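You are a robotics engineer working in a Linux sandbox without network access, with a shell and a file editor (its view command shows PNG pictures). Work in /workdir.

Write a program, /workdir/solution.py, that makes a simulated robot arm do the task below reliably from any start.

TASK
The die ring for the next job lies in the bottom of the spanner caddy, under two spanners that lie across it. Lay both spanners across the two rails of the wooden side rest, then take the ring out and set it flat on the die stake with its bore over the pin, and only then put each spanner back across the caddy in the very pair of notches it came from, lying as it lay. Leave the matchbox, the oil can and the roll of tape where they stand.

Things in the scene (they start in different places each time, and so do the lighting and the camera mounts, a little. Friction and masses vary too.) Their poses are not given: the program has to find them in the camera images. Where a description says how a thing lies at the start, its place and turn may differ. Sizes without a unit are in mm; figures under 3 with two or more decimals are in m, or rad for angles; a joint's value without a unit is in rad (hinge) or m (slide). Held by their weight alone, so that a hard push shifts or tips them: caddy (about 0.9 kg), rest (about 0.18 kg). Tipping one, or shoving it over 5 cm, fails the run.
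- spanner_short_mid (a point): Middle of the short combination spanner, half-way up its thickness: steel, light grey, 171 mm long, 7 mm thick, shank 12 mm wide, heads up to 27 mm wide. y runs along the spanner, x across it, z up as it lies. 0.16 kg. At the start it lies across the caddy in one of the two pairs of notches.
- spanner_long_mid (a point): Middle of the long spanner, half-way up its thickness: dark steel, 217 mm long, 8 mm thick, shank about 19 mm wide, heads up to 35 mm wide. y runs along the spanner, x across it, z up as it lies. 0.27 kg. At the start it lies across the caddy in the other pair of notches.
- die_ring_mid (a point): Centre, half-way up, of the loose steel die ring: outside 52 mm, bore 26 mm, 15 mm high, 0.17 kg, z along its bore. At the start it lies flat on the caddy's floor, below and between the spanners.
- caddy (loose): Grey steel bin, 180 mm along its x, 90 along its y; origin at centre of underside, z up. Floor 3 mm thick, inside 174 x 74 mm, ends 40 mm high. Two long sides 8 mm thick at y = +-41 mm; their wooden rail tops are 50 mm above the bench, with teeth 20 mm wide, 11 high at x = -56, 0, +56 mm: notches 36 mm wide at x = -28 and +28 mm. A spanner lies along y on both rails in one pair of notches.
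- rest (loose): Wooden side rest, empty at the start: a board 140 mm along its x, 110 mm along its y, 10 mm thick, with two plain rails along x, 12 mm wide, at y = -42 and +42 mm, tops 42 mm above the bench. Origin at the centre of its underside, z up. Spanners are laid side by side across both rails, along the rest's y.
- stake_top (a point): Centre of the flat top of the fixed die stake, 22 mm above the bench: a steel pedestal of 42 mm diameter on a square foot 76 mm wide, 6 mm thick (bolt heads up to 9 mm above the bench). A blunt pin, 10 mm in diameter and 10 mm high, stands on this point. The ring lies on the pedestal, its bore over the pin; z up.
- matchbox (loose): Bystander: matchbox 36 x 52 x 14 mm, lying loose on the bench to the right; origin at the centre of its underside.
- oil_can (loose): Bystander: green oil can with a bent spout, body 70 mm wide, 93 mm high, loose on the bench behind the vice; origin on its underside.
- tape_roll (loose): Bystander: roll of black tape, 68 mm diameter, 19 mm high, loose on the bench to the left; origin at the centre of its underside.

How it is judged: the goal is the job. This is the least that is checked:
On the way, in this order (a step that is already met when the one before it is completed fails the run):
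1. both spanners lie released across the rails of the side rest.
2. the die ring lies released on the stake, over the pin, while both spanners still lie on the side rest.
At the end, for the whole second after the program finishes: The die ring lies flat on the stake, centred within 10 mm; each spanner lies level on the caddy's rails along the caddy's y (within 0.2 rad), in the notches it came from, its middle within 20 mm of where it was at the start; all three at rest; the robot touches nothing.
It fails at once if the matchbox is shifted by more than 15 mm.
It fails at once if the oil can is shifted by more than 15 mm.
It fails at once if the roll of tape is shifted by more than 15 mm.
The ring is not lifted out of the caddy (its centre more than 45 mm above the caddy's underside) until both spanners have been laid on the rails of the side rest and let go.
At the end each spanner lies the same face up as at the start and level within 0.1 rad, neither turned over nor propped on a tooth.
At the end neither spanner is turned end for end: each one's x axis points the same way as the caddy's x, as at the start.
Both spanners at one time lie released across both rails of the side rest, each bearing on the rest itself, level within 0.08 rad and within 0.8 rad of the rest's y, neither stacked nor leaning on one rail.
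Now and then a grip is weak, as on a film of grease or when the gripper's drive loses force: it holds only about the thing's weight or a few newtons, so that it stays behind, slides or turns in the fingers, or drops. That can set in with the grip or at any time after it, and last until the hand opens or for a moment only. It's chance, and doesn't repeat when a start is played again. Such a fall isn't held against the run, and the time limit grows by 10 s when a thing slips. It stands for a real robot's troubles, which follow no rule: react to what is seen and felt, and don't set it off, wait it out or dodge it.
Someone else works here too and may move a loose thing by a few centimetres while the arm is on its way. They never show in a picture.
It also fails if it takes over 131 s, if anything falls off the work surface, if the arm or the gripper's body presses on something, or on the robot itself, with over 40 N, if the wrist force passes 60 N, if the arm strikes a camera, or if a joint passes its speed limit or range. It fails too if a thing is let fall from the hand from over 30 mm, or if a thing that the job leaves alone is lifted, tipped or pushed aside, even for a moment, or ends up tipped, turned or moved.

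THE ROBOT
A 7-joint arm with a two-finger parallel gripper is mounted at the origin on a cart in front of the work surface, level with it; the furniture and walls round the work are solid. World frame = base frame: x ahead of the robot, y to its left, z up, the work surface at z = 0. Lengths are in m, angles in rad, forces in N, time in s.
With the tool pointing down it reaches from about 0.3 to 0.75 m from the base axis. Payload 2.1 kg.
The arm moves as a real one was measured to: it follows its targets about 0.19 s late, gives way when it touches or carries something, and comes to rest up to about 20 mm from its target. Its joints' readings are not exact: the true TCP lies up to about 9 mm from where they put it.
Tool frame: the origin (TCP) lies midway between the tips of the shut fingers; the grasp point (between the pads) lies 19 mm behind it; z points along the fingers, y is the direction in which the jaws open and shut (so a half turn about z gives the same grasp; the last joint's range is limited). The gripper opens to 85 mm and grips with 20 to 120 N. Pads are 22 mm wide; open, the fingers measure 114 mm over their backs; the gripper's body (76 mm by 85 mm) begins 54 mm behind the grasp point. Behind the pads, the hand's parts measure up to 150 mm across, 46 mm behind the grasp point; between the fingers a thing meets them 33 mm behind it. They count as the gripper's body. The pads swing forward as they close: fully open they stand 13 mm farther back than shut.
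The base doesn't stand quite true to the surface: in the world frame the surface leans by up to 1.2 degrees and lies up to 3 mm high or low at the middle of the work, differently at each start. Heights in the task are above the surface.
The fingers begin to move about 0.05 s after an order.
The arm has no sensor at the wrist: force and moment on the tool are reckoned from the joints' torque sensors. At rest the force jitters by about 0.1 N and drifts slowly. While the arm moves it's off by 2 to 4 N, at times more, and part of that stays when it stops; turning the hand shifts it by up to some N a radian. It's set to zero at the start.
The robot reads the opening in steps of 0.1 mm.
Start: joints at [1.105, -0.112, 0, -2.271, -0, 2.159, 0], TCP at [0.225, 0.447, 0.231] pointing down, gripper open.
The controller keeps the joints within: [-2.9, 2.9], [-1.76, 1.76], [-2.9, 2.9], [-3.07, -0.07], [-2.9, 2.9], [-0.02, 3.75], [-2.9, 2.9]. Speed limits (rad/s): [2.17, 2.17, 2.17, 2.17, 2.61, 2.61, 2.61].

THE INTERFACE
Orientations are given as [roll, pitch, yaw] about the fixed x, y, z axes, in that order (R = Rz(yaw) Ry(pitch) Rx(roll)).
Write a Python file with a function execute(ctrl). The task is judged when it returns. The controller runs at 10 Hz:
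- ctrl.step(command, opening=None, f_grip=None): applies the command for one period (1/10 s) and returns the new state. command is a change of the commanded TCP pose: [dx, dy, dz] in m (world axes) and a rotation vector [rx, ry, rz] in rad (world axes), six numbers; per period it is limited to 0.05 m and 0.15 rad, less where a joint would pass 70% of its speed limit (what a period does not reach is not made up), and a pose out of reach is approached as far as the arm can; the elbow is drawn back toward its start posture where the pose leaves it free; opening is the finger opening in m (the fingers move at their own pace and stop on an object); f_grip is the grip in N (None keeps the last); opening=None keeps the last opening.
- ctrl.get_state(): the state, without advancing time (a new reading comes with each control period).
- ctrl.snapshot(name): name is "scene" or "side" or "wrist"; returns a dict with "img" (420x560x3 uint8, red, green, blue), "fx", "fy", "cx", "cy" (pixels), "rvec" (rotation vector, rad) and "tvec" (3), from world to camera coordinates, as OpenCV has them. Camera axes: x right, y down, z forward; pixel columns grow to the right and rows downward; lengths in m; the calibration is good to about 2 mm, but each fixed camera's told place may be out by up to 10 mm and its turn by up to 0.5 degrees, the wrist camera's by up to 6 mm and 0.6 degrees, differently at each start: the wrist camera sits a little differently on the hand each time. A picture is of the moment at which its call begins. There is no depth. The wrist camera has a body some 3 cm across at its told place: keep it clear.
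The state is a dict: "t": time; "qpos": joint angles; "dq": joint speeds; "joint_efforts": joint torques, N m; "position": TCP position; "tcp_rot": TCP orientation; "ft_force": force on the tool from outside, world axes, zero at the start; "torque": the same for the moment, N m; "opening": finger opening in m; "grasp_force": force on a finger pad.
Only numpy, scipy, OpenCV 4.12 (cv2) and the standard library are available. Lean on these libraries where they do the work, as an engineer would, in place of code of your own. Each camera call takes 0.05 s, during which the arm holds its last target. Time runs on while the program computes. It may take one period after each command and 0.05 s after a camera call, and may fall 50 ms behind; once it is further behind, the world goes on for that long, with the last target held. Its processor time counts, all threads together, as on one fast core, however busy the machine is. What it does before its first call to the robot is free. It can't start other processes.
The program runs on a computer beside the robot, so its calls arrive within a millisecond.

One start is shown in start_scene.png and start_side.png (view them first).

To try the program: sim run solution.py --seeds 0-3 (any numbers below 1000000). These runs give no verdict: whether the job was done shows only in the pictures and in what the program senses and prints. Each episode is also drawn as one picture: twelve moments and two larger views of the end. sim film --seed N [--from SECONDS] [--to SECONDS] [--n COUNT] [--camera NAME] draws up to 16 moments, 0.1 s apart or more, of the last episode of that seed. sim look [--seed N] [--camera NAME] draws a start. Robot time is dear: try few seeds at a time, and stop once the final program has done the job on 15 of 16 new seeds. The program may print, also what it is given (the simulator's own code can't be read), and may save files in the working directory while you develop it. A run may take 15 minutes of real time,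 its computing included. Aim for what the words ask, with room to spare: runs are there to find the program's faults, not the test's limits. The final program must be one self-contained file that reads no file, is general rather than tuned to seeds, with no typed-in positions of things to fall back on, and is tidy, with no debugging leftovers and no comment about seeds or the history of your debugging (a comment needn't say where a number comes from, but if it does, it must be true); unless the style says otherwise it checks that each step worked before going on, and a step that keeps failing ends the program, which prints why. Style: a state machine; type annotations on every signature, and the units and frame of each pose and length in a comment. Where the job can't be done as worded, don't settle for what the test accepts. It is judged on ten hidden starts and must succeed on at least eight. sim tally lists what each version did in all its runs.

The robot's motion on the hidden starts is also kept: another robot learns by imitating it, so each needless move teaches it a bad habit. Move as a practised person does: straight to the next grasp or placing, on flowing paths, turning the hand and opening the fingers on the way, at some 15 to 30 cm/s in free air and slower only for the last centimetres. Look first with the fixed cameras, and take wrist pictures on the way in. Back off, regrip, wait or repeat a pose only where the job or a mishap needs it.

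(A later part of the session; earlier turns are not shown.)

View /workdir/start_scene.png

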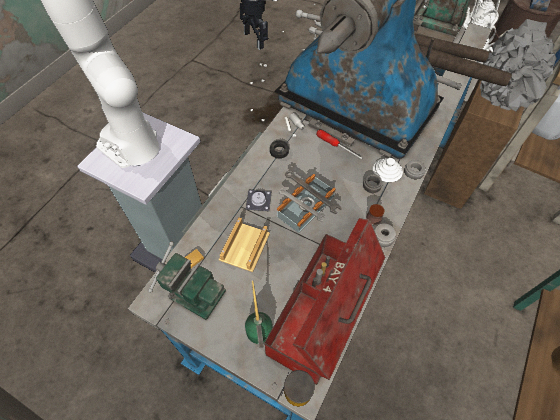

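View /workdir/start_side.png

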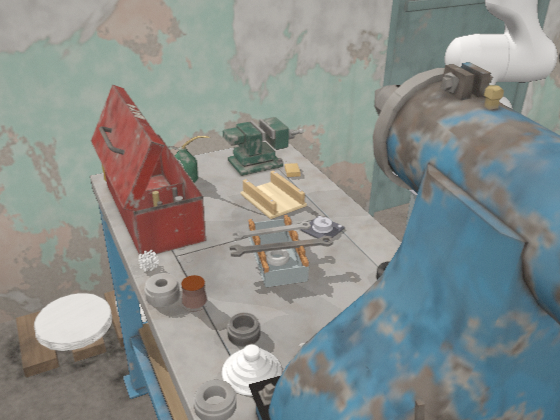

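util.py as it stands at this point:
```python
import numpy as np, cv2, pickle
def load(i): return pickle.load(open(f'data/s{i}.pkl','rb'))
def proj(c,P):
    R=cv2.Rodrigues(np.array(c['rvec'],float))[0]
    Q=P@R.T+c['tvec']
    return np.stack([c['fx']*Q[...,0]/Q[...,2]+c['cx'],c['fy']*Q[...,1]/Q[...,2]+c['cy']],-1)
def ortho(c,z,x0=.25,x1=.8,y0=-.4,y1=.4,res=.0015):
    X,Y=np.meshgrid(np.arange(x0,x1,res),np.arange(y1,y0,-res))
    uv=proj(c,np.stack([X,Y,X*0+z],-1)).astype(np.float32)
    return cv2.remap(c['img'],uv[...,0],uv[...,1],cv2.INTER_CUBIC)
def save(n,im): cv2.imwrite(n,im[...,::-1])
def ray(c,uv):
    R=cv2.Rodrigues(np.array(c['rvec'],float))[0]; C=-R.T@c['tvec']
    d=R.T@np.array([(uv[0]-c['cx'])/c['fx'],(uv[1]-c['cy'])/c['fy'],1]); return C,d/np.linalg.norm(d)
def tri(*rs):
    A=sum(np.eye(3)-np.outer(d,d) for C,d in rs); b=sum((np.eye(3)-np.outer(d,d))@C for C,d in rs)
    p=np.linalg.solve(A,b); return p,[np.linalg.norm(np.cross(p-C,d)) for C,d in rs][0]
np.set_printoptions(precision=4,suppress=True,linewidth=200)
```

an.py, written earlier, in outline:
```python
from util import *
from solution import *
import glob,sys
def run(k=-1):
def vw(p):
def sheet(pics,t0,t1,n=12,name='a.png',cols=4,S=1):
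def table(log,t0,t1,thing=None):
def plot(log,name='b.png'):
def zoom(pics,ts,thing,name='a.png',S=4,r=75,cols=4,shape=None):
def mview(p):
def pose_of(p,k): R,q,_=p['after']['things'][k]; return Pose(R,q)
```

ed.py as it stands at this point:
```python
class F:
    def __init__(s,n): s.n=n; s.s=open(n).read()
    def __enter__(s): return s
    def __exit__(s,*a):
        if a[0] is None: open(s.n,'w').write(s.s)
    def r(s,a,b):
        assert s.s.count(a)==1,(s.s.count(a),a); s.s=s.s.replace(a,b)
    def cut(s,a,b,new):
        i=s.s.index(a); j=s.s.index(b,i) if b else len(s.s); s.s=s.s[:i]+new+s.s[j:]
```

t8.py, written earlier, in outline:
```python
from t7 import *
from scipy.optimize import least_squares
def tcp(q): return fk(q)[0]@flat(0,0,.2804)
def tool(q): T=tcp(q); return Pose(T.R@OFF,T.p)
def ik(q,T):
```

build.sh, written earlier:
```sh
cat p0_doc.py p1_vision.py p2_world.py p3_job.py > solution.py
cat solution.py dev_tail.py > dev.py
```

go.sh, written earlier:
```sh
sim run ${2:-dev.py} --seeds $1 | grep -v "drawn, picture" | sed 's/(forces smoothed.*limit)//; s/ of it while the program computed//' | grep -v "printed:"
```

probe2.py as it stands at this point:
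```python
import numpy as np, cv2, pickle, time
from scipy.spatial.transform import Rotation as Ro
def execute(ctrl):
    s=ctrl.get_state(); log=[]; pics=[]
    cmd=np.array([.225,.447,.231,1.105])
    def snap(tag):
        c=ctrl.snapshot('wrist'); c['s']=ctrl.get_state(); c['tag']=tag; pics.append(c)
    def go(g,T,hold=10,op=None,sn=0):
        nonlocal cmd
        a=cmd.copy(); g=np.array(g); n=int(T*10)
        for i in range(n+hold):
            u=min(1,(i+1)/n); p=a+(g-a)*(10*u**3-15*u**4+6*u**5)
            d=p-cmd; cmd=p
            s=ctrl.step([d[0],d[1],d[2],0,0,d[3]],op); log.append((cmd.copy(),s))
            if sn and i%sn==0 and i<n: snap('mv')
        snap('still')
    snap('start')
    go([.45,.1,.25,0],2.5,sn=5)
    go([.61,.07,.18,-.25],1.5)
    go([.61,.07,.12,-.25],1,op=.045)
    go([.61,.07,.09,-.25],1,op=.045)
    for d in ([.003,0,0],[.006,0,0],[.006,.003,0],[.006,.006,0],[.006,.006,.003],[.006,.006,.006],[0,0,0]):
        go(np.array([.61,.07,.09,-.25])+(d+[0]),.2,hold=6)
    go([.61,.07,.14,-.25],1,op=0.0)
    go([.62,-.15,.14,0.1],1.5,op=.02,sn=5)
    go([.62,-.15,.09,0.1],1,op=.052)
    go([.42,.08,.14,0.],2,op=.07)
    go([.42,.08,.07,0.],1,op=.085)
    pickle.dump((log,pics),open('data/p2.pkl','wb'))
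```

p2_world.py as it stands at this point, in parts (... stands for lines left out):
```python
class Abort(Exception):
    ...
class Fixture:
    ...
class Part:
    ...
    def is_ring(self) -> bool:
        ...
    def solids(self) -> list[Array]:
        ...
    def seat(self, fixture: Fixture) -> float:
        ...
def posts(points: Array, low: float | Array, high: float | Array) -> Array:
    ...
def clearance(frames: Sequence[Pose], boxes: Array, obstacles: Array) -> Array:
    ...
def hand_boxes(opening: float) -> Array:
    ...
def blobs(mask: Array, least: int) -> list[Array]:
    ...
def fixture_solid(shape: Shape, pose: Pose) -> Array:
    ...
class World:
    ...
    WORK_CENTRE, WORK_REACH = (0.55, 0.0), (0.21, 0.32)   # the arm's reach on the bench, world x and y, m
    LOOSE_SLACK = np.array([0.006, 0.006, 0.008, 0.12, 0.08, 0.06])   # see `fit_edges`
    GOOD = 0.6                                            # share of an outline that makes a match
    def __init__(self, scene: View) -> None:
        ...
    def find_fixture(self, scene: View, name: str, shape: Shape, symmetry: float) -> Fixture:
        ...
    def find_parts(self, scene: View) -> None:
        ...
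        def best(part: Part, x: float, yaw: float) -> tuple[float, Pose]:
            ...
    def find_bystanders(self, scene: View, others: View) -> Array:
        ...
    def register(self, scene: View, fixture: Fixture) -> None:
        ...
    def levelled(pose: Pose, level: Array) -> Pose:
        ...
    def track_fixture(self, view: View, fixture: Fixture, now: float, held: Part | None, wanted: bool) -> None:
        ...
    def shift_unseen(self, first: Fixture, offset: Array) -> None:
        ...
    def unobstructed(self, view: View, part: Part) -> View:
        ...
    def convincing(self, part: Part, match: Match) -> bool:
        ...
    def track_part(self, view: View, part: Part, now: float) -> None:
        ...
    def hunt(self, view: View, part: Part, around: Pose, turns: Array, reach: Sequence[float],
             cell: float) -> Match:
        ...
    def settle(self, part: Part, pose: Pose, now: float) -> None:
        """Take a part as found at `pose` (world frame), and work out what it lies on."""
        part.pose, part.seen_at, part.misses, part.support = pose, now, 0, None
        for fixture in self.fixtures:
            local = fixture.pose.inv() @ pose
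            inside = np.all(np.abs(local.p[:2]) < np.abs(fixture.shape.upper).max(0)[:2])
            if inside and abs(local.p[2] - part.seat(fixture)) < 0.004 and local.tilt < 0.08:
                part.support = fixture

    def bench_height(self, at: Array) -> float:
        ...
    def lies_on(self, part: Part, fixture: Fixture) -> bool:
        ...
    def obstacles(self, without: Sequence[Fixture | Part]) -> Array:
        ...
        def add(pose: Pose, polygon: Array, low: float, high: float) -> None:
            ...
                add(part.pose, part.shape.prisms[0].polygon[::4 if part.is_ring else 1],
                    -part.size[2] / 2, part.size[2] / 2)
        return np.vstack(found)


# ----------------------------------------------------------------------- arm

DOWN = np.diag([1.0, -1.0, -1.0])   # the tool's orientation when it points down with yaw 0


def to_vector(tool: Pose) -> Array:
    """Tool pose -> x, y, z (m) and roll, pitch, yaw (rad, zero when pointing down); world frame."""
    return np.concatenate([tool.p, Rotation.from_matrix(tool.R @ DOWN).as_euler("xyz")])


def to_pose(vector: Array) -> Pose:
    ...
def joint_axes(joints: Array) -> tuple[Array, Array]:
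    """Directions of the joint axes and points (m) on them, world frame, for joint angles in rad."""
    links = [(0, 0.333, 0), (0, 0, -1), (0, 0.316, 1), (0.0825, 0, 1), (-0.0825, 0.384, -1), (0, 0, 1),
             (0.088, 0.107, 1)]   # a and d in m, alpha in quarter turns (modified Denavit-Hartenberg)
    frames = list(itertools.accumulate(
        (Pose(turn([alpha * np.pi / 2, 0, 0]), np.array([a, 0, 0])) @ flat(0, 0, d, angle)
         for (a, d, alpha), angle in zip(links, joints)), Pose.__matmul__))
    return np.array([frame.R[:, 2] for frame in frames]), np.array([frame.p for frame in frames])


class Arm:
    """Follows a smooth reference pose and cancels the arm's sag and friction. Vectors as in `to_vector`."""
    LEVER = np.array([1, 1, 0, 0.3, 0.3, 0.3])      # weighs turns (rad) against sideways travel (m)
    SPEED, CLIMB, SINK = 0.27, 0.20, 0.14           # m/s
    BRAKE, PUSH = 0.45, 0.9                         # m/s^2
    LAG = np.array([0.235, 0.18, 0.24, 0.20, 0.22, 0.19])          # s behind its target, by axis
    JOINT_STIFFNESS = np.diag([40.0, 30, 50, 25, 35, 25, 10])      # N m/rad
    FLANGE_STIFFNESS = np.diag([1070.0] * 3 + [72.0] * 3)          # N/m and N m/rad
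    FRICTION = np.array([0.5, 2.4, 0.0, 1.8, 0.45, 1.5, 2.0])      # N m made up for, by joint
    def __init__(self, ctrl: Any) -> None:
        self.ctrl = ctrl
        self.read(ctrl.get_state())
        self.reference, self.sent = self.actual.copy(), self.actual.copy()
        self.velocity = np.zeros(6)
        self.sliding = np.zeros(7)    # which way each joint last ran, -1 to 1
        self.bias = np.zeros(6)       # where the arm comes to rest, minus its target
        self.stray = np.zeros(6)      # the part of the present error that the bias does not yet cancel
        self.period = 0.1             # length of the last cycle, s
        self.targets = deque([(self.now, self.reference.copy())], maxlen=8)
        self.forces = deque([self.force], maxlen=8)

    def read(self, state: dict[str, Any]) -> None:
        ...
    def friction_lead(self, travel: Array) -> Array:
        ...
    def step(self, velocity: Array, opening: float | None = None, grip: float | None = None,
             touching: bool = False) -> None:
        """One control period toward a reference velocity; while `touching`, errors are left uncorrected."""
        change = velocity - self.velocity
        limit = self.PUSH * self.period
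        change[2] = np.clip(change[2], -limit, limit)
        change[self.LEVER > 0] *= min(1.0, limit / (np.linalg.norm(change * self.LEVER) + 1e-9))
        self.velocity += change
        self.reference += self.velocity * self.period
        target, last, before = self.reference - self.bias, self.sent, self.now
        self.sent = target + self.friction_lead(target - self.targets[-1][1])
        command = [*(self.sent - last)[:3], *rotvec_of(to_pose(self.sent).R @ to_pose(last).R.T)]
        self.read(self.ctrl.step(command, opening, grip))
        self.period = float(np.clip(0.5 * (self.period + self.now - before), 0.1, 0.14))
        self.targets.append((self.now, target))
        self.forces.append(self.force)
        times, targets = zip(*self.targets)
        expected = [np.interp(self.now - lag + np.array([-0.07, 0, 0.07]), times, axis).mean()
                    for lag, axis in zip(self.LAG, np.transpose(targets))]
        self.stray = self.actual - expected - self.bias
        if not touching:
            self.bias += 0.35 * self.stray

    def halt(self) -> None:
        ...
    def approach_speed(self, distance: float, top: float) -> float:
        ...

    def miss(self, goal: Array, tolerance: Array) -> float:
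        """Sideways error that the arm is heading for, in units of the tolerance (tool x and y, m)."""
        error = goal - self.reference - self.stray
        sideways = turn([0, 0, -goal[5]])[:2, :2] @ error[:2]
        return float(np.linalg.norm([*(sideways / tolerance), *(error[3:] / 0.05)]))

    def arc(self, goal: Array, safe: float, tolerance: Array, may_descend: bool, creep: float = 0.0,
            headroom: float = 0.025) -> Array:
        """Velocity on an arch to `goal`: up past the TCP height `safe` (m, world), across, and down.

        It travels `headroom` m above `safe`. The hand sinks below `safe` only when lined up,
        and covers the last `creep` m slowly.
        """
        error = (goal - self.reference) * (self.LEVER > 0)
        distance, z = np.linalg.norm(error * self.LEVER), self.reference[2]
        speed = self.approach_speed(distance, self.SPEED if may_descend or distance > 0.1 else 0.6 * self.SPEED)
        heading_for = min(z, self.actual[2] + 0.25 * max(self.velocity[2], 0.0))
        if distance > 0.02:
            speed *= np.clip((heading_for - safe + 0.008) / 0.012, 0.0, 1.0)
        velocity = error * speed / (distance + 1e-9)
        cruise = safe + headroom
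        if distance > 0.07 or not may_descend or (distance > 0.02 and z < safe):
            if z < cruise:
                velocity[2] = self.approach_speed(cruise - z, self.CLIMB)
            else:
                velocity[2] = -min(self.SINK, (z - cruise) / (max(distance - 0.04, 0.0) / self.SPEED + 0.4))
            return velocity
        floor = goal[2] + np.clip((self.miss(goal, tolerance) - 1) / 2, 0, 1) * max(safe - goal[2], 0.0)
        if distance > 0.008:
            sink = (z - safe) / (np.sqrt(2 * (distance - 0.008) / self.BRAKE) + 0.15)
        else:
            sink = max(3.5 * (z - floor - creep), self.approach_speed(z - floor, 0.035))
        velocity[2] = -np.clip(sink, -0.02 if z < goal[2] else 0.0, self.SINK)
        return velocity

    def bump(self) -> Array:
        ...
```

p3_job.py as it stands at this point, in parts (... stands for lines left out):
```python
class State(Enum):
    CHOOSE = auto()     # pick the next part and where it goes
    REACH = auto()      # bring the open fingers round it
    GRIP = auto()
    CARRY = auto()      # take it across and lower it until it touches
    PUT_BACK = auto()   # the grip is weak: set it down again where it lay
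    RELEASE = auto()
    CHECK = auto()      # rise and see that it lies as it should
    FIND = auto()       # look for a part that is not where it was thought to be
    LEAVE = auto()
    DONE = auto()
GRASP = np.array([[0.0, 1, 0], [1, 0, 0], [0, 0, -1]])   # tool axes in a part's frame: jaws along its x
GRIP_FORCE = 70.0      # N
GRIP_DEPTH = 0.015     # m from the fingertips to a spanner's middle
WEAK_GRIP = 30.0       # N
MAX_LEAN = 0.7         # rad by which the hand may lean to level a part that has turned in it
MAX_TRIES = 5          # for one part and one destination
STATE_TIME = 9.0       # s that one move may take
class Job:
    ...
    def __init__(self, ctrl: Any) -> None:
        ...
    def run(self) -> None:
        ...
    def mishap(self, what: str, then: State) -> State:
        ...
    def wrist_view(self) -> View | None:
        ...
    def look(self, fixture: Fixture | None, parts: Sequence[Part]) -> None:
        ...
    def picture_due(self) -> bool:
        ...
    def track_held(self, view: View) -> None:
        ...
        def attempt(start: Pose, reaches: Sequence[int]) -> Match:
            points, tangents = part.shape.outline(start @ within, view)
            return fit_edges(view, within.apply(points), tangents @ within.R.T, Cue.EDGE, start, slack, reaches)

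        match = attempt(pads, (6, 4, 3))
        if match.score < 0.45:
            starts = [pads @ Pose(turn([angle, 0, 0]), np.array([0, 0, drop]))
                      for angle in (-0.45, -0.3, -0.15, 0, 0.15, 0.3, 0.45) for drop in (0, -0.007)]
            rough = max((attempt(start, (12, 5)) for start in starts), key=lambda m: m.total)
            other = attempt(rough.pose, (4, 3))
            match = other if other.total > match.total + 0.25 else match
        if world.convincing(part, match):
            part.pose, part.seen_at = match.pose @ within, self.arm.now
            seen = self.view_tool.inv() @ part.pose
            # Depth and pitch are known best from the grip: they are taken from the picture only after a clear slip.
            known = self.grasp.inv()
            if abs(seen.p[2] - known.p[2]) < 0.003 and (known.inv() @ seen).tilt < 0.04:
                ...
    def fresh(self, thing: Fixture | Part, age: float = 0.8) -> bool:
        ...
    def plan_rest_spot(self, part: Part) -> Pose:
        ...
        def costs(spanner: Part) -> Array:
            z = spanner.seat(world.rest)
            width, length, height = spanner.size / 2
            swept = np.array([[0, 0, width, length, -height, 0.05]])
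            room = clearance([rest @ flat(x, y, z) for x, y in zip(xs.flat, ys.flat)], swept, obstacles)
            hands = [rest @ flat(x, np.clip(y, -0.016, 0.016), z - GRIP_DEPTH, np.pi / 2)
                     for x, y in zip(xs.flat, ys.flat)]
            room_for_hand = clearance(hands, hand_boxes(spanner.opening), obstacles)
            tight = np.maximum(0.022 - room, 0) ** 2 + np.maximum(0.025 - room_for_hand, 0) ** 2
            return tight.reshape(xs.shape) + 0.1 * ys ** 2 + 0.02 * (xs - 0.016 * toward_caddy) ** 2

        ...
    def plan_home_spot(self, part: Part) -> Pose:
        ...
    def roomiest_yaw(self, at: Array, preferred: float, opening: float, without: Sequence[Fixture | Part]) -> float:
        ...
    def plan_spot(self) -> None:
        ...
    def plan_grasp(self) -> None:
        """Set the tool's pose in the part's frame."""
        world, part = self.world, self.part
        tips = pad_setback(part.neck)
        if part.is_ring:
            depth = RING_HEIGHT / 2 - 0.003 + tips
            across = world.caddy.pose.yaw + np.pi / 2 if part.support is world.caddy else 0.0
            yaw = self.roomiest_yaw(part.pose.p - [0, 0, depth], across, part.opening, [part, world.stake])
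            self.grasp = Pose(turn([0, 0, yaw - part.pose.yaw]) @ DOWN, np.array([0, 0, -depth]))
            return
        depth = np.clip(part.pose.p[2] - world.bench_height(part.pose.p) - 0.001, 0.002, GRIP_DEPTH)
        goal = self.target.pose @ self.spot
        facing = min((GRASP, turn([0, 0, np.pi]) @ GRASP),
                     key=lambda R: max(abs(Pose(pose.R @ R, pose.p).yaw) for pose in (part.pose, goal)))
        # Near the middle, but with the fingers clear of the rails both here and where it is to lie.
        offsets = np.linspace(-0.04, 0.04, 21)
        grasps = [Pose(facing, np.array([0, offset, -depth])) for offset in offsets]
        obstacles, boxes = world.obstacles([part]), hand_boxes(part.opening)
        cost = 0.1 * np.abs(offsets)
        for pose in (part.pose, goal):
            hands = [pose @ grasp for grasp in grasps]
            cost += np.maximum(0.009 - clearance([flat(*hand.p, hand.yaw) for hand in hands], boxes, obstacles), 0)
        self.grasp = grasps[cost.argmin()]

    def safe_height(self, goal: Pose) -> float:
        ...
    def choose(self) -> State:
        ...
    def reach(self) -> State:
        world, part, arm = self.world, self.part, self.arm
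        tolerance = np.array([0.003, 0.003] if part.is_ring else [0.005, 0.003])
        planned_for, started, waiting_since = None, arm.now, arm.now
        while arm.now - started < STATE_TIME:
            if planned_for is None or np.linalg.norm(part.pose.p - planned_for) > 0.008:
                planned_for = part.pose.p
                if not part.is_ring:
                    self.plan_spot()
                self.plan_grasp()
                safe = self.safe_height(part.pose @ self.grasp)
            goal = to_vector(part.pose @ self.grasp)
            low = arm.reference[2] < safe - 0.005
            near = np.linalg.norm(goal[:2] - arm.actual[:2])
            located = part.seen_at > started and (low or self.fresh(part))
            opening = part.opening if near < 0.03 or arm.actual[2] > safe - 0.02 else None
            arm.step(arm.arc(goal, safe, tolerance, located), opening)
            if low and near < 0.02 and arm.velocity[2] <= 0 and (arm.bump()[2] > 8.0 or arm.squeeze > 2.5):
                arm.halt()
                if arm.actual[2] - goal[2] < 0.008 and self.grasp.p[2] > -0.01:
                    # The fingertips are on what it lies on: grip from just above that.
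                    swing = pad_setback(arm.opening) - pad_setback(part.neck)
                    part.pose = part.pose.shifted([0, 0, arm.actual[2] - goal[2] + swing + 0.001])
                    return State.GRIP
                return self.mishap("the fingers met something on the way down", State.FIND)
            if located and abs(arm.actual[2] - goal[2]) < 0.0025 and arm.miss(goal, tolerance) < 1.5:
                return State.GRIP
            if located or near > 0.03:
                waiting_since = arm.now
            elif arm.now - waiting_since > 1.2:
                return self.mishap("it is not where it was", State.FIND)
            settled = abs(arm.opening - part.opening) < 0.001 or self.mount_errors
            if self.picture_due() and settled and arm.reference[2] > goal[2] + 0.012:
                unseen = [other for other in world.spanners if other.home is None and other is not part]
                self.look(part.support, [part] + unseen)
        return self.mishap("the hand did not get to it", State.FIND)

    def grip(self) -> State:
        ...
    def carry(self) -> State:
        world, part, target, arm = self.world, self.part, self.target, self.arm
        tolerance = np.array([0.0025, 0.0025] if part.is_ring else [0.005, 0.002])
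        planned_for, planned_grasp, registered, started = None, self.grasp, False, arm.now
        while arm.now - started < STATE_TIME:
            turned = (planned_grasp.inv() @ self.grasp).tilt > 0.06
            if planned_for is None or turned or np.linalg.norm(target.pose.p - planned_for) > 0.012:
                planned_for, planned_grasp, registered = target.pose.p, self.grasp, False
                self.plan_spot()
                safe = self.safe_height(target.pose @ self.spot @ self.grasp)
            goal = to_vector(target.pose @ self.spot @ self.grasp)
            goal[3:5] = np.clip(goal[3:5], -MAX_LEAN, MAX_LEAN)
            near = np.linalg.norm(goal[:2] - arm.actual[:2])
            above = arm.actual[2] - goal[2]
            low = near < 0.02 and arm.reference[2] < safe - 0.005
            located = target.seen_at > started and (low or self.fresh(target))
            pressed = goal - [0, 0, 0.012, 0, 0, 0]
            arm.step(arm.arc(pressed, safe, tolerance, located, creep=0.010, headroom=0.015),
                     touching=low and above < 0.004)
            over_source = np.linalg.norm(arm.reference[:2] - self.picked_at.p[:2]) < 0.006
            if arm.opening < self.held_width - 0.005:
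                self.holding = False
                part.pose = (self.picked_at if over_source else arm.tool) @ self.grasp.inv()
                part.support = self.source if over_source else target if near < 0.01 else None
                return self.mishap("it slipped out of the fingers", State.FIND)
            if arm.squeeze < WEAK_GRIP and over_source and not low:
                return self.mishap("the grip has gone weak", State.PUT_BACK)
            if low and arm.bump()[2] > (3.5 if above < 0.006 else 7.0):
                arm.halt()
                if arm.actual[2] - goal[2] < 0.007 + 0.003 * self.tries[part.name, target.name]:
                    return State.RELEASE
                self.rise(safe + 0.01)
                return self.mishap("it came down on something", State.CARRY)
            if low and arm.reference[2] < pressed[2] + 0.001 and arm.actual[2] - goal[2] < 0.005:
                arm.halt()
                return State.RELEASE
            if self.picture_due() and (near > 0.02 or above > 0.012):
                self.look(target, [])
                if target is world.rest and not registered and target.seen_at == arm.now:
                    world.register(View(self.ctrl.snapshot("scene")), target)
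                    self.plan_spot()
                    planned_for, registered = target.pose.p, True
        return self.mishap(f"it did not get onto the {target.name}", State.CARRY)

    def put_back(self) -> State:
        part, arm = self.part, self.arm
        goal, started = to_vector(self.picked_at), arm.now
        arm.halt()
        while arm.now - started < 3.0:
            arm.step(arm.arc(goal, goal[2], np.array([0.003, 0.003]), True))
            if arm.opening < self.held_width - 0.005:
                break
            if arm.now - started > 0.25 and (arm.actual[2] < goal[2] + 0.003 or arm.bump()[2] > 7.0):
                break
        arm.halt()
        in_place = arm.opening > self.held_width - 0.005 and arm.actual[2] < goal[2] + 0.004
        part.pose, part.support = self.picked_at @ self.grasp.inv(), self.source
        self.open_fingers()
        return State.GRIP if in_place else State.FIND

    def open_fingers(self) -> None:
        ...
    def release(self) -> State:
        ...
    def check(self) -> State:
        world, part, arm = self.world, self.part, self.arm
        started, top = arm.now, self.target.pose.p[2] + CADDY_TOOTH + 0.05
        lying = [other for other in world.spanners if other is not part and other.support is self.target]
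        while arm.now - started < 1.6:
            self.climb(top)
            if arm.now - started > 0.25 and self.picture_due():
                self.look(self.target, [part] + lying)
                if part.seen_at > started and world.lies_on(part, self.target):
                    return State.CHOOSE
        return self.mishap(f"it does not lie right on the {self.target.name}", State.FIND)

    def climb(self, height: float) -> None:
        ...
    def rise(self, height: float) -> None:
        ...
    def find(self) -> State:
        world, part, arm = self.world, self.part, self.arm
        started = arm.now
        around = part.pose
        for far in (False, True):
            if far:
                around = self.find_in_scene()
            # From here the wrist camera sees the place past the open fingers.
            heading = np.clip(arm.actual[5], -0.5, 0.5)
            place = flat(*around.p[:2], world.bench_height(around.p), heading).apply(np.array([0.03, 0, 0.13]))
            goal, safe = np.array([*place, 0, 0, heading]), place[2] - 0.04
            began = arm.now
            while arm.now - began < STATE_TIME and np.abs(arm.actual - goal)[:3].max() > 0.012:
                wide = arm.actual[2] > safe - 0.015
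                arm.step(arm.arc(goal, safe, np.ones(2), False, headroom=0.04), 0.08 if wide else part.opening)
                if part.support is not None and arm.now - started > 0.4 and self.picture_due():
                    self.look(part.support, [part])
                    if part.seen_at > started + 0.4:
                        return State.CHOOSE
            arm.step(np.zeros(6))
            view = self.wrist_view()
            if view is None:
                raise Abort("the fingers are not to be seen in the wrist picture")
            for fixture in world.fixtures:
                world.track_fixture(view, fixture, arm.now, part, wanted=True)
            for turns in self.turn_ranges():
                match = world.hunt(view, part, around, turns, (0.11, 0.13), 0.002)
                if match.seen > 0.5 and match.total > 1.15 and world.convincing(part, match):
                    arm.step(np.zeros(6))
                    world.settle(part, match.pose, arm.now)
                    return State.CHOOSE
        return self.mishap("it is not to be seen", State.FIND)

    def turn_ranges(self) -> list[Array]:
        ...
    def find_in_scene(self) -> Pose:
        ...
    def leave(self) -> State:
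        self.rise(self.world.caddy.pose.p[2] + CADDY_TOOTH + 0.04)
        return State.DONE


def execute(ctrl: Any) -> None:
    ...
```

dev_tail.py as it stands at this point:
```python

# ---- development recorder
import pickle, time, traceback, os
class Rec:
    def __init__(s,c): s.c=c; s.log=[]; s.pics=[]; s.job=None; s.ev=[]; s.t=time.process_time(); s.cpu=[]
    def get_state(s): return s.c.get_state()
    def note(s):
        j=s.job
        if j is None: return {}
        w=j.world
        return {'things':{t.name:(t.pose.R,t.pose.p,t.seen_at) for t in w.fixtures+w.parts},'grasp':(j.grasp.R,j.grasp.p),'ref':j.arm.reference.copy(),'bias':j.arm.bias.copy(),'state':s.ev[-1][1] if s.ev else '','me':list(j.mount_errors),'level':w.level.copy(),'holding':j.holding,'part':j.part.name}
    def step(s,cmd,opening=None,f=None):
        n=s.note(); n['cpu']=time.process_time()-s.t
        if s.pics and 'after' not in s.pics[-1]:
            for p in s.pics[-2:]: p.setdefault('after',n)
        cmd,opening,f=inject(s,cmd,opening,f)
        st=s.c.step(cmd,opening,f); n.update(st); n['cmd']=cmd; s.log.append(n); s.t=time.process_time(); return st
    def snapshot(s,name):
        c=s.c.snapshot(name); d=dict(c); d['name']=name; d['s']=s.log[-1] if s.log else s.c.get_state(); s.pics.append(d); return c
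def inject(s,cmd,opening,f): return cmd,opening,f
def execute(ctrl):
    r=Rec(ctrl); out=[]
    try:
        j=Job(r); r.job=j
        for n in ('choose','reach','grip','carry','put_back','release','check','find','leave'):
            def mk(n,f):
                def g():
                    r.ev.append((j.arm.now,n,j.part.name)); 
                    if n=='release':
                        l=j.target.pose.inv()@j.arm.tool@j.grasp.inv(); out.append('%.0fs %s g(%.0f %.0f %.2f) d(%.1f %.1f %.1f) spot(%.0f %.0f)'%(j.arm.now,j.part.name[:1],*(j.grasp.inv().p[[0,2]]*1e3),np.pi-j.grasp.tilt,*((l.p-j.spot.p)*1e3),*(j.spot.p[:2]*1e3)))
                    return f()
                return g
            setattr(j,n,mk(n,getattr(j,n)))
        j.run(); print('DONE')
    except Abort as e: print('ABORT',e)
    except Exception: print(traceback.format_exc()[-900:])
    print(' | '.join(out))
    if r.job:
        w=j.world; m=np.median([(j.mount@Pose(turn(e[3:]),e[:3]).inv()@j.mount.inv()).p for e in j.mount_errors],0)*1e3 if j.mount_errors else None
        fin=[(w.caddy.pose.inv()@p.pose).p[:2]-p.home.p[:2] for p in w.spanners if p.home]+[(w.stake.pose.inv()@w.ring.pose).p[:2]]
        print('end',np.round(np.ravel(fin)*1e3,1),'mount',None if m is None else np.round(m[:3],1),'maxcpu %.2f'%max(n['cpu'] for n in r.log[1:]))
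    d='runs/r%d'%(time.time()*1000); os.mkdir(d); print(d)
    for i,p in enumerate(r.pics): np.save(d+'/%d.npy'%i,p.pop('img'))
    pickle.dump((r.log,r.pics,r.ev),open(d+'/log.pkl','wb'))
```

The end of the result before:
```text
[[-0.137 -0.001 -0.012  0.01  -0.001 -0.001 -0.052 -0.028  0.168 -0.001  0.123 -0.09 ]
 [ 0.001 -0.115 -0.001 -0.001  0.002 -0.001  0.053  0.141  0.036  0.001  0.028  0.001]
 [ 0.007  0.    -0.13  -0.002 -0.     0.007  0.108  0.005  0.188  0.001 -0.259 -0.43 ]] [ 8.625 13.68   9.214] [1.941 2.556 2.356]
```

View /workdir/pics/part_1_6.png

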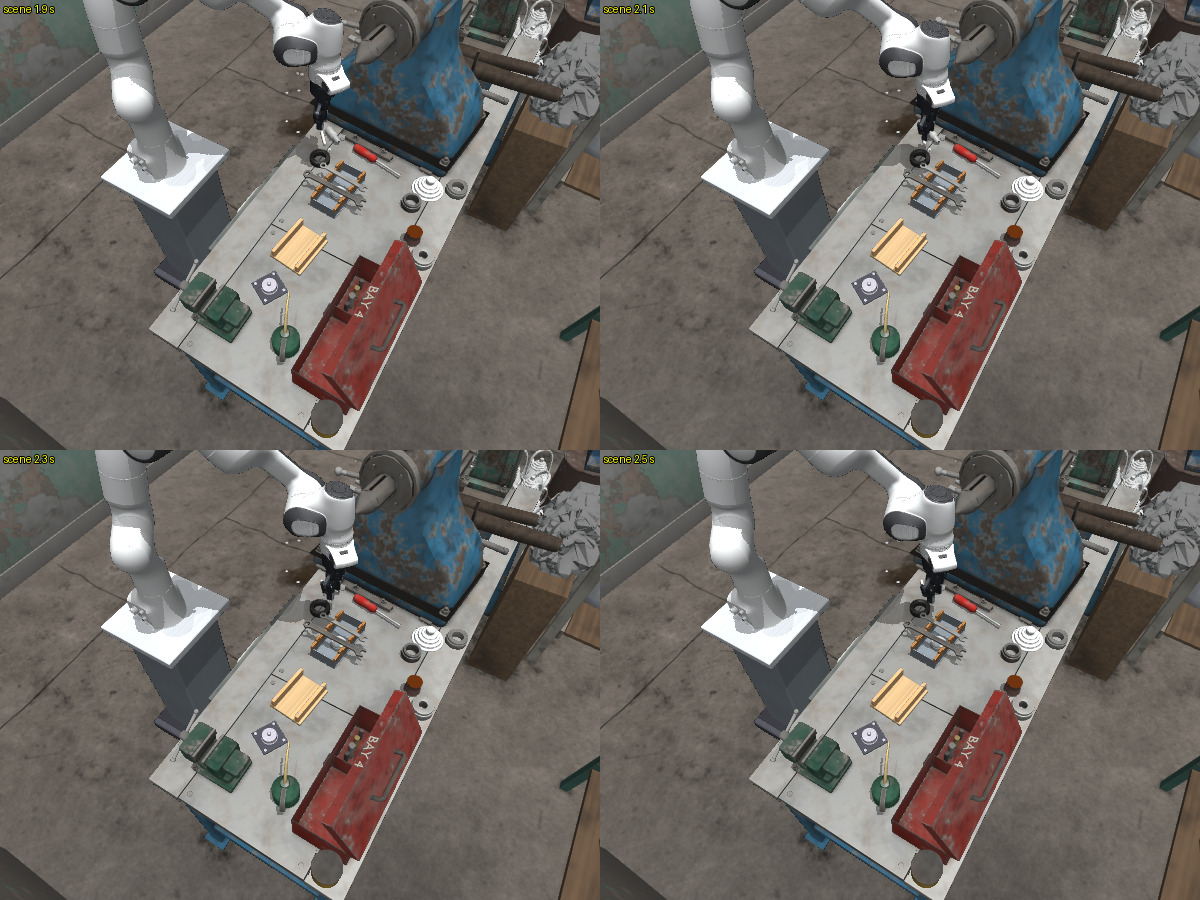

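```bash
cd /workdir; python3 - <<'E'
s=open('probe2.py').read()
s=s[:s.index("    snap('start')")]+'''    go([.36,.14,.35,0],2.2,hold=0); pics.clear()
    go([.47,.13,.52,0],1.5,hold=5,op=.045)
    go([.56,.13,.51,0],1,hold=5)
    go([.52,.16,.54,0],1,hold=5)
    pickle.dump(pics,open('data/p3_%d.pkl'%(time.time()*1000),'wb'))
'''
open('probe3.py','w').write(s)
E
sh go.sh 6-7 probe3.py; python3 -c "
from util import *
import glob
save('a.png',np.vstack([np.hstack([p['img'] for p in pickle.load(open(f,'rb'))]) for f in sorted(glob.glob('data/p3_*'))]))"
```

View /workdir/a.png

```text
seed 6: ran (8.7 s)
  peaks : {'wrist_N': 1.01, 'joint_speed': 0.43}
seed 7: ran (8.7 s)
  peaks : {'wrist_N': 1.03, 'joint_speed': 0.43}
2 run
```

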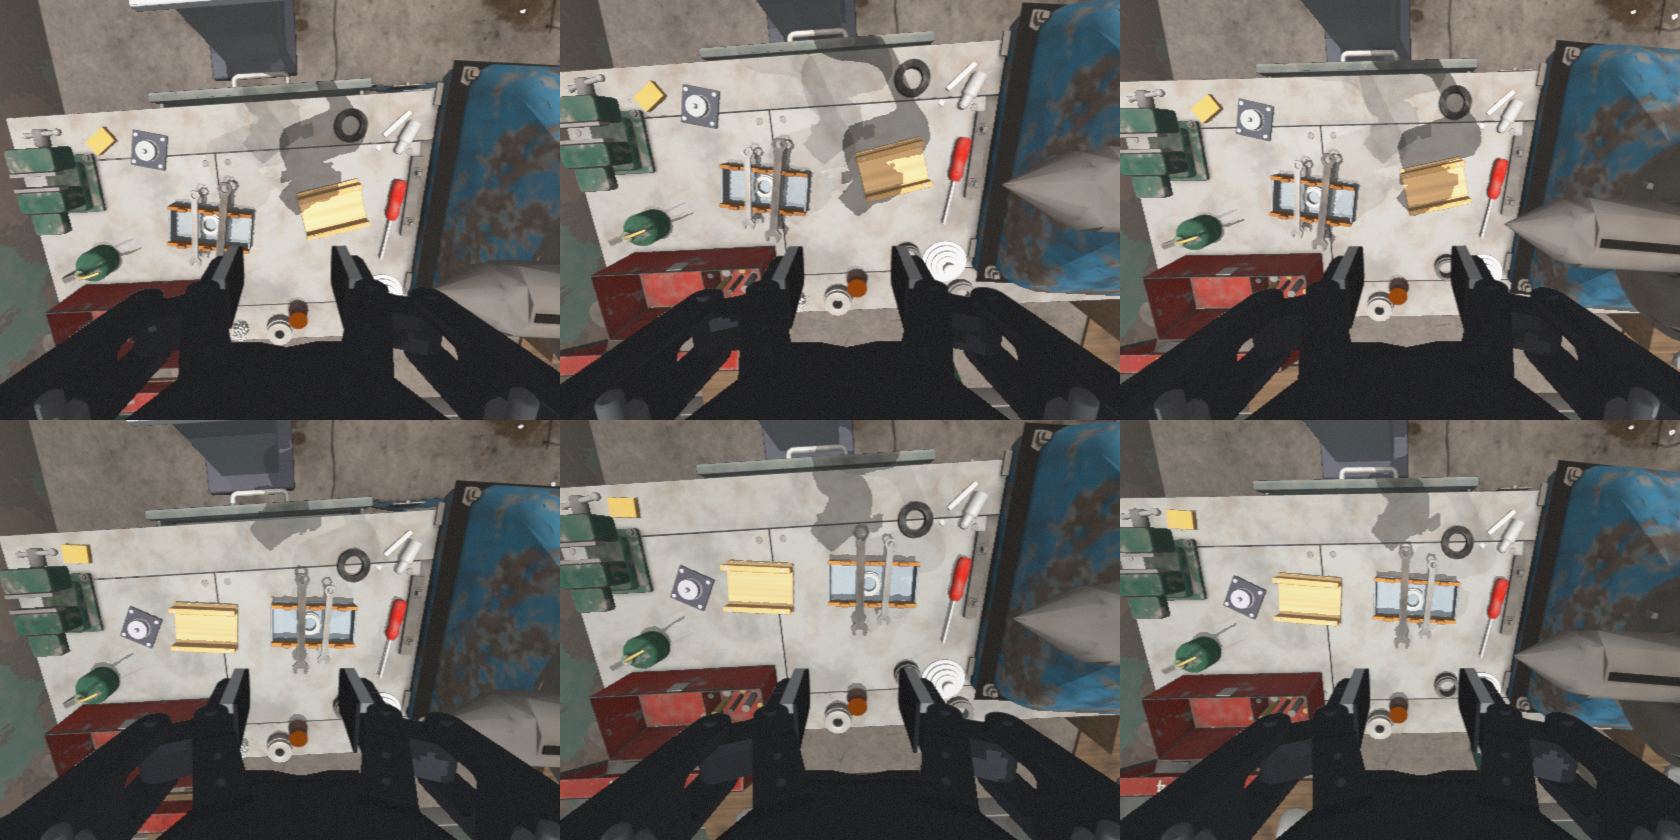

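```bash
cd /workdir; python3 -c "
from an import *
fs=sorted(glob.glob('data/p3_*'))
for f,tips,sh in zip(fs,([(1003-560,185),(1506-1120,224)],[(1013-560,619-420),(1516-1120,659-420)]),((1105-560,148,1105-560,228,1590-1120,201,1585-1120,264),(1112-560,586-420,1105-560,660-420,1598-1120,632-420,1595-1120,695-420))):
  P=pickle.load(open(f,'rb')); print(tri(ray(P[1],tips[0]),ray(P[2],tips[1])), tri(*[ray(P[1+k],((sh[4*k]+sh[4*k+2])/2,(sh[4*k+1]+sh[4*k+3])/2)) for k in (0,1)]))
  for k in (2,):
    C,d=ray(P[k],sh[4:6]); C,e=ray(P[k],sh[6:8]); print(np.linalg.norm(d-e)*(C[2]-.44)/-d[2]/2)
  for uv in ((555,240),):
    C,d=ray(P[2],uv); print(C+d*(.44-C[2])/d[2])
for r in range(-12,0):
  log,pics,ev=run(r); top=np.array([Pose(Rotation.from_euler('xyz',n['tcp_rot']).as_matrix(),n['position']).apply(np.array([0,0,-.34])) for n in log]); d=np.linalg.norm(top-[.537,.265,.44],axis=1); k=d.argmin(); print(r,'%.1f'%log[k]['t'],top[k],log[k]['position'],d[k])
"
```

```text
(array([0.5409, 0.2427, 0.4349]), np.float64(0.001565487685267538)) (array([0.5416, 0.3046, 0.449 ]), np.float64(0.0021639536867602716))
0.02605518169142777
[0.5524 0.3889 0.44  ]
(array([0.5514, 0.2499, 0.4397]), np.float64(0.003031534551096369)) (array([0.5579, 0.3259, 0.4313]), np.float64(0.002736508143970043))
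0.02611796602744305
[0.5524 0.3889 0.44  ]
-12 2.4 [0.5029 0.1925 0.4874] [0.5027 0.1911 0.1474] 0.09308628267297518
-11 6.1 [0.5433 0.2082 0.4177] [0.5424 0.2055 0.0777] 0.06135538544468724
-10 6.0 [0.5426 0.2084 0.4179] [0.5419 0.2057 0.0779] 0.06100041127719352
-9 29.4 [0.4993 0.2254 0.4193] [0.5124 0.2262 0.0795] 0.058479500614537695
-8 2.3 [0.4992 0.1877 0.483 ] [0.4992 0.1863 0.143 ] 0.09616645751286566
-7 2.2 [0.4681 0.1806 0.4943] [0.4684 0.1766 0.1543] 0.12172328037015279
-6 2.1 [0.4449 0.168  0.4945] [0.4439 0.1673 0.1545] 0.14441266651929535
-5 2.2 [0.4468 0.1672 0.4952] [0.4455 0.1669 0.1552] 0.1440212532286401
-4 2.3 [0.4757 0.2112 0.4903] [0.4758 0.2088 0.1503] 0.09578263352866896
-3 8.1 [0.5745 0.2303 0.4353] [0.5921 0.2375 0.0958] 0.051331149689819194
-2 2.1 [0.4893 0.2065 0.4823] [0.4895 0.2089 0.1423] 0.08649496850018963
-1 32.2 [0.6429 0.1564 0.4134] [0.6484 0.1522 0.0735] 0.1540052962757786
```

```bash
cd /workdir; python3 - <<'E'
from ed import F
with F('p2_world.py') as f:
    f.r("class Arm:",'''def tailstock_overlaps(tcp: Array) -> Array:
    """How far (m) the wrist's top and the forearm's end must move to the right to pass beside the tailstock.

    The lathe tailstock is furniture whose cone hangs over the left of the bench at the height of the
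    wrist. `tcp` is the position (world frame, m) of the downward hand.
    """
    outward = tcp[:2] / np.linalg.norm(tcp[:2])
    places = np.array([tcp[:2], tcp[:2] - 0.088 * outward + 0.085 * np.array([-outward[1], outward[0]])])
    x, y = (places - TAILSTOCK_TIP).T
    return np.maximum(y + 0.072 - 7.0 * x ** 2, 0.0)


def duck(tcp: Array) -> float:
    """The lean (rad, about world x) that keeps the wrist off the tailstock with the TCP at `tcp` (world, m)."""
    level_with_it = np.clip((tcp[2] - np.array([0.043, 0.082])) / 0.04, 0.0, 1.0)
    return float(min(np.max(level_with_it * tailstock_overlaps(tcp) / [0.318, 0.28]), 0.45))


class Arm:''')
    f.r("DOWN = np.diag([1.0, -1.0, -1.0])   # the tool's orientation when it points down with yaw 0","DOWN = np.diag([1.0, -1.0, -1.0])          # the tool's orientation when it points down with yaw 0\nTAILSTOCK_TIP = np.array([0.545, 0.247])   # world x and y, m; it hangs 0.44 m above the bench")
    f.r("[0.235, 0.18, 0.24, 0.20, 0.22, 0.19]","[0.225, 0.19, 0.225, 0.20, 0.22, 0.19]")
    f.r("        self.sliding = np.zeros(7) ","        self.lean = 0.0               # rad about world x, added to the reference\n        self.sliding = np.zeros(7) ")
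    f.r("        target, last, before = self.reference - self.bias, self.sent, self.now\n","""        self.lean += np.clip(duck(self.reference[:3]) - self.lean, -0.08, 0.1)
        target, last, before = self.reference - self.bias, self.sent, self.now
        target[3:5] += self.lean * np.array([np.cos(target[5]), -np.sin(target[5])])
""")
    f.r("        if not touching:\n            self.bias += 0.35 * self.stray\n","        self.bias += 0.35 * self.stray * (self.LEVER > 0 if touching else 1)\n")
    f.r("while `touching`, errors are left uncorrected","while `touching`, the height is left uncorrected")
    f.r("        cruise = safe + headroom\n","        cruise = safe + headroom\n")
    f.r("    def miss(",'''    def headroom(self, goal: Array, wanted: float) -> float:
        """How far (m) above the safe height to travel to `goal`: as `wanted`, but less near the tailstock."""
        overlap = max(tailstock_overlaps(place).max() for place in (self.reference, goal))
        return max(wanted - overlap, min(wanted, 0.008))

    def miss(''')
    f.r("may_descend: bool, creep: float = 0.0,\n            headroom: float = 0.025)","may_descend: bool, headroom: float)")
    f.r("3.5 * (z - floor - creep)","3.5 * (z - floor)")
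    f.cut("        It travels `headroom`",'        error = (goal - self.reference) * (self.LEVER > 0)','''        It travels `headroom` m above `safe`, and sinks below `safe` only when it `may_descend` and is lined up.
        """
''')
with F('p3_job.py') as f:
    f.r("arm.step(arm.arc(goal, safe, tolerance, located), opening)","arm.step(arm.arc(goal, safe, tolerance, located, arm.headroom(goal, 0.025)), opening)")
    f.r("np.array([0.003, 0.003]), True))","np.array([0.003, 0.003]), True, 0.0))")
    f.r("False, headroom=0.04)","False, 0.04)")
    f.cut("            pressed = goal","            over_source",'''            pressed, height = goal - [0, 0, 0.003, 0, 0, 0], arm.actual[2]
            arm.step(arm.arc(pressed, safe, tolerance, located, arm.headroom(goal, 0.015)),
                     touching=low and above < 0.005)
''')
    f.cut("            if low and arm.bump()[2] > (3.5","            if self.picture_due() and (near",'''            above = arm.actual[2] - goal[2]
            pushed = arm.bump()[2] > (4.0 if above < 0.005 else 7.0)
            stalled = height - arm.actual[2] < 0.0008 and arm.actual[2] - arm.reference[2] > 0.003
            leeway = 0.007 + 0.003 * self.tries[part.name, target.name]
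            if low and (above < 0.0005 or (above < 0.004 and stalled) or (above < leeway and pushed)):
                arm.halt()
                return State.RELEASE
            blocked = blocked + 1 if low and stalled and arm.reference[2] < goal[2] else 0
            if low and (pushed or blocked > 4):
                arm.halt()
                if above < leeway:
                    return State.RELEASE
                self.rise(safe + 0.01)
                return self.mishap("it came down on something", State.CARRY)
''')
    f.r("registered, started = None, self.grasp, False, arm.now","registered, blocked, started = None, self.grasp, False, 0, arm.now")
    f.r("self.target.pose.p[2] + CADDY_TOOTH + 0.05\n","self.target.pose.p[2] + CADDY_TOOTH + 0.012 + arm.headroom(arm.reference, 0.03)\n")
    f.r("self.rise(self.world.caddy.pose.p[2] + CADDY_TOOTH + 0.04)","self.rise(self.world.caddy.pose.p[2] + CADDY_TOOTH + 0.012 + self.arm.headroom(self.arm.reference, 0.03))")
    f.r("RING_HEIGHT / 2 - 0.003 + tips","RING_HEIGHT / 2 - 0.002 + tips")
    f.r("            return tight.reshape","            tight += 0.3 * np.array([tailstock_overlaps(hand.p).max() for hand in hands]) ** 2\n            return tight.reshape")
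E
sh build.sh; cat > t18.py <<'E'
from t8 import *
S=[((0,.03,0),.05),((0,.082,0),.05),((0,.09,-.08),.025),((0,.08,-.14),.025),((0,.052,-.18),.045),((0,0,-.22),.06)]
cone=[(np.array([.545+.1*s,.247+s,.437]),min(.026,s*.4)) for s in np.arange(0,.13,.005)]
def clr(q):
    T=flat(0,0,0); F=[]
    for (a,d,al),th in zip(DH,q): T=T@Pose(turn([al,0,0]),np.array([a,0,0]))@flat(0,0,d,th); F.append(T)
    sp=[(F[4].apply(np.array(c)),r) for c,r in S]+[(F[6].apply(np.array([0,0,-.037])),.05)]
    return min(np.linalg.norm(c-p)-r-R for c,r in sp for p,R in cone)
if __name__=='__main__':
  np.set_printoptions(precision=0)
  for z in (.04,.06,.085,.10,.135):
    print(z)
    for y in (.15,.19,.22,.25):
      o=[];l=[]
      for x in (.46,.5,.54,.58,.62,.66,.70):
        p=np.array([x,y,z]); q=ik(np.array([np.arctan2(y,x),.4,0,-2.1,0,2.5,np.arctan2(y,x)]),to_pose(np.r_[p,duck(p),0,0])); o.append(clr(q)*1e3); l.append(duck(p)*100)
      print('  ',y,np.array(o),np.array(l))
  for r in range(-12,0): print(round(min(clr(n['qpos']) for n in run(r)[0])*1e3),end=' ')
  np.set_printoptions(precision=3)
  log,pics,ev=run(-1); o=[]
  for p in pics:
    a=p['after']
    if p['name']=='wrist' and a['holding'] and a['part'][0]=='l':
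      v=mview(p); c=pose_of(p,'long spanner'); m=fit(v,SH['long spanner'],c,np.array([.001,.003,.003,.06,.005,.01])); T=v.told@MOUNT.inv(); d=T.inv()@m.pose; o.append([d.R[2,1],d.p[2]])
  print(np.array(o).T)
E
python3 t18.py
```

```text
0.04
   0.15 [102.  83.  76.  80.  76.  61.  53.] [0. 0. 0. 0. 0. 0. 0.]
   0.19 [80. 58. 48. 54. 64. 53. 42.] [0. 0. 0. 0. 0. 0. 0.]
   0.22 [69. 45. 34. 40. 56. 48. 36.] [0. 0. 0. 0. 0. 0. 0.]
   0.25 [59. 35. 22. 27. 46. 42. 29.] [0. 0. 0. 0. 0. 0. 0.]
0.06
   0.15 [92. 72. 64. 69. 58. 51. 39.] [0. 0. 0. 0. 0. 0. 0.]
   0.19 [68. 44. 37. 41. 47. 40. 27.] [0. 0. 2. 1. 0. 0. 0.]
   0.22 [57. 35. 26. 31. 38. 29. 20.] [0. 4. 6. 5. 1. 0. 0.]
   0.25 [51. 29. 18. 24. 31. 22. 15.] [ 3.  8. 10.  9.  5.  0.  0.]
0.085
   0.15 [84. 62. 53. 58. 36. 32. 26.] [0. 0. 0. 0. 1. 1. 1.]
   0.19 [58. 31. 30. 30. 25. 17.  8.] [0. 0. 5. 2. 2. 2. 2.]
   0.22 [46. 32. 31. 31. 17.  7.  3.] [ 0. 10. 14. 11.  2.  3.  2.]
   0.25 [44. 33. 33. 33. 10. -2. -2.] [ 8. 19. 24. 21. 11.  3.  3.]
0.1
   0.15 [80. 59. 49. 49. 26. 23. 25.] [0. 0. 0. 0. 5. 6. 3.]
   0.19 [54. 26. 25. 32. 12.  8.  7.] [ 0.  0.  5.  5. 10. 12.  9.]
   0.22 [41. 26. 25. 25.  5. -0. -6.] [ 0. 10. 14. 11. 14. 16. 14.]
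   0.25 [ 40.  27.  27.  24.  -2.  -8. -12.] [ 8. 19. 24. 21. 18. 20. 18.]
0.135
   0.15 [80. 58. 48. 34. 14. 17. 27.] [ 0.  0.  0.  0. 11. 13.  8.]
   0.19 [53. 25. 24. 24.  1.  9. 25.] [ 0.  0.  5. 10. 22. 26. 21.]
   0.22 [41. 24. 23. 17. -9.  4. 24.] [ 0. 10. 14. 18. 31. 35. 30.]
   0.25 [ 39.  24.  21.  11. -18.   1.  24.] [ 8. 19. 24. 26. 40. 44. 40.]
24 4 3 14 29 58 82 82 29 -8 19 32 [[ 0.003  0.01   0.006  0.01   0.017  0.018  0.037  0.043  0.046  0.052  0.049  0.048  0.043  0.022  0.016  0.018  0.019  0.014]
 [-0.015 -0.014 -0.014 -0.014 -0.014 -0.014 -0.013 -0.012 -0.012 -0.014 -0.014 -0.014 -0.014 -0.016 -0.016 -0.016 -0.015 -0.016]]
```

```bash
cd /workdir; python3 - <<'E'
from ed import F
with F('p2_world.py') as f:
    f.cut("    level_with_it =","class Arm:",'''    level_with_it = np.clip((tcp[2] - 0.043) / 0.04, 0.0, 1.0)
    return float(min(level_with_it * tailstock_overlaps(tcp)[0] / 0.318, 0.4))   # the wrist's top is 0.318 m up


''')
with F('p3_job.py') as f:
    f.r("tilt < 0.04:","tilt < 0.08:"); f.r("known.p[2]) < 0.003","known.p[2]) < 0.004")
    f.cut("            goal, safe = np.array([*place","                if part.support is not None and arm.now",'''            place[1] -= tailstock_overlaps(place).max()
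            goal, safe = np.array([*place, 0, 0, heading]), place[2] - 0.055
            began = arm.now
            while arm.now - began < 4.0 and np.abs(arm.actual - goal)[:3].max() > 0.012:
                wide = arm.actual[2] > safe - 0.015
                arm.step(arm.arc(goal, safe, np.ones(2), False, arm.headroom(goal, 0.055)),
                         0.08 if wide else part.opening)
''')
with F('dev_tail.py') as f:
    f.r("    d='runs/r%d'%(time.time()*1000); os.mkdir(d); print(d)","    d='runs/r%d'%(time.time()*1000); os.mkdir(d); print(d[-6:],'caddy',w.caddy.pose.p[:2].round(2),'rest',w.rest.pose.p[:2].round(2))")
E
cat >> an.py <<'E'
E
sh build.sh; sh go.sh 6-13; python3 -c "
from t18 import *
for r in range(-8,0): print(round(min(clr(n['qpos']) for n in run(r)[0])*1e3),end=' ')"
```

```text
seed 6: ran (29.96 s, 0.16 s)
  peaks : {'wrist_N': 9.66, 'joint_speed': 0.36}
    DONE
    6s s g(-1 -15 0.00) d(-0.4 -0.4 0.4) spot(-44 0) | 11s l g(-2 -14 0.00) d(-0.6 -0.1 1.6) spot(12 0) | 18s r g(-4 -6 0.00) d(-1.7 0.6 3.6) spot(0 0) | 23s l g(-2 -15 0.00) d(-0.1 1.0 -1.5) spot(26 -3) | 28s s g(-1 -14 0.00) d(-0.9 1.4 -1.1) spot(-27 -3)
    end [ 0.6  0.9 -0.7  2.  -1.3  1.9] mount [ 1.1 -3.1 -3.9] maxcpu 0.09
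    560541 caddy [0.57 0.18] rest [ 0.57 -0.06]
seed 7: ran (34.2 s, 0.2 s)
  peaks : {'wrist_N': 8.53, 'joint_speed': 0.31}
    DONE
    8s l g(-8 -14 0.00) d(1.7 1.8 1.4) spot(-4 -7) | 13s s g(-8 -14 0.00) d(1.6 1.0 0.0) spot(52 -14) | 20s r g(-4 -5 0.00) d(1.0 3.5 2.7) spot(0 0) | 26s s g(-1 -16 0.00) d(0.9 -0.6 0.2) spot(29 0) | 32s l g(-1 -14 0.00) d(0.7 -0.2 -0.8) spot(-29 -1)
    end [ 1.7 -0.2  1.6  0.2  0.6  4.4] mount [ 1.2  0.6 -0.2] maxcpu 0.09
    577089 caddy [ 0.61 -0.05] rest [0.59 0.23]
seed 8: ran (31.65 s, 0.15 s)
  peaks : {'wrist_N': 9.81, 'joint_speed': 0.37}; upsets: ['rest was moved 16 mm at 5.0 s']
    DONE
    8s l g(0 -13 0.00) d(0.5 2.5 1.2) spot(12 0) | 13s s g(-2 -15 0.00) d(-0.1 -0.1 0.4) spot(-44 0) | 19s r g(-2 -7 0.00) d(-0.3 3.2 3.8) spot(0 0) | 24s s g(-2 -13 0.00) d(-0.1 -0.8 -0.8) spot(29 -3) | 30s l g(1 -13 0.00) d(0.6 -0.5 -0.8) spot(-28 -1)
    end [ 0.9  0.7  0.8  0.6 -1.4  5.5] mount [ 2.4  0.8 -0.5] maxcpu 0.11
    666768 caddy [0.58 0.12] rest [ 0.6  -0.16]
seed 9: ran (30.14 s, 0.19 s)
  peaks : {'wrist_N': 15.09, 'joint_speed': 0.39}; upsets: ['rest was moved 22 mm at 3.1 s']
    6.6 s: short spanner: it came down on something
    DONE
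    7s s g(1 -14 0.00) d(1.7 -1.7 1.6) spot(44 28) | 13s l g(1 -13 0.00) d(-0.8 -0.6 1.4) spot(-12 0) | 18s r g(-2 -6 0.00) d(-0.9 2.9 1.8) spot(0 0) | 23s l g(-1 -12 0.00) d(-0.3 -3.0 -0.1) spot(28 -5) | 28s s g(10 -13 0.00) d(-3.0 -4.3 -0.3) spot(-29 2)
    end [ 0.7 -2.7 -1.9 -3.1 -2.4  3.7] mount [ 0.8 -3.5 -0.4] maxcpu 0.13
    659500 caddy [ 0.58 -0.06] rest [0.67 0.09]
seed 10: ran (33.83 s, 0.18 s)
  peaks : {'wrist_N': 8.44, 'joint_speed': 0.51}
    DONE
    8s s g(1 -13 0.00) d(-0.1 -0.2 1.2) spot(4 0) | 14s l g(-1 -14 0.00) d(-1.5 -1.0 0.2) spot(-52 0) | 20s r g(-2 -6 0.00) d(-0.9 1.9 2.1) spot(0 0) | 26s l g(1 -14 0.00) d(1.3 0.2 -0.9) spot(27 -3) | 32s s g(0 -14 0.00) d(1.2 -1.2 -1.2) spot(-29 3)
    end [ 1.9  0.4  0.9  0.9 -0.8  2.9] mount [4.3 2.5 3.2] maxcpu 0.10
    679934 caddy [0.69 0.04] rest [ 0.6  -0.18]
seed 11: ran (35.12 s, 0.22 s)
  peaks : {'wrist_N': 11.75, 'joint_speed': 0.49}
    16.6 s: ring: the grip has gone weak
    DONE
    7s s g(-0 -13 0.00) d(2.1 1.3 -1.0) spot(-36 0) | 13s l g(-2 -15 0.00) d(2.2 1.1 1.3) spot(20 0) | 22s r g(-2 -7 0.00) d(2.6 3.5 3.7) spot(0 0) | 28s l g(2 -14 0.00) d(-0.3 -1.0 0.1) spot(30 4) | 33s s g(0 -13 0.00) d(-1.4 0.7 0.4) spot(-28 -2)
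    end [ 0.4  0.4 -1.6  0.9  2.8  3.7] mount [ 5.5 -2.8  2.3] maxcpu 0.10
    766470 caddy [0.58 0.05] rest [ 0.62 -0.18]
seed 12: ran (33.12 s, 0.17 s)
  peaks : {'wrist_N': 9.63, 'joint_speed': 0.33}
    DONE
    7s l g(0 -14 0.00) d(0.5 0.7 3.2) spot(52 0) | 13s s g(3 -15 0.00) d(-2.2 3.9 1.5) spot(-4 21) | 19s r g(-1 -8 0.00) d(0.8 2.0 2.3) spot(0 0) | 25s l g(-2 -14 0.00) d(-0.5 -1.1 0.4) spot(-30 2) | 31s s g(6 -15 0.00) d(0.4 -1.0 0.3) spot(29 1)
    end [ 0.3 -1.6  0.2 -0.2  0.2  5.4] mount [-1.  -0.9 -2.6] maxcpu 0.09
    758764 caddy [ 0.58 -0.05] rest [0.56 0.23]
seed 13: ran (32.06 s, 0.21 s)
  peaks : {'wrist_N': 10.66, 'joint_speed': 0.34}; upsets: ['rest was moved 32 mm at 2.1 s']
    7.8 s: short spanner: it came down on something
    DONE
    9s s g(-1 -14 0.00) d(1.0 -2.2 1.6) spot(-4 21) | 14s l g(6 -14 0.00) d(2.1 1.1 2.9) spot(52 28) | 20s r g(-2 -7 0.00) d(0.5 2.6 1.7) spot(0 0) | 25s s g(3 -14 0.00) d(-4.6 -1.6 -1.1) spot(-30 1) | 30s l g(10 -14 0.00) d(-3.0 -2.7 0.2) spot(25 1)
    end [-1.  -1.9 -4.  -1.   0.1  4. ] mount [ 1.  -4.1 -1.4] maxcpu 0.13
    774248 caddy [ 0.58 -0.06] rest [0.65 0.15]
8 run
19 25 54 25 7 20 54 27
```

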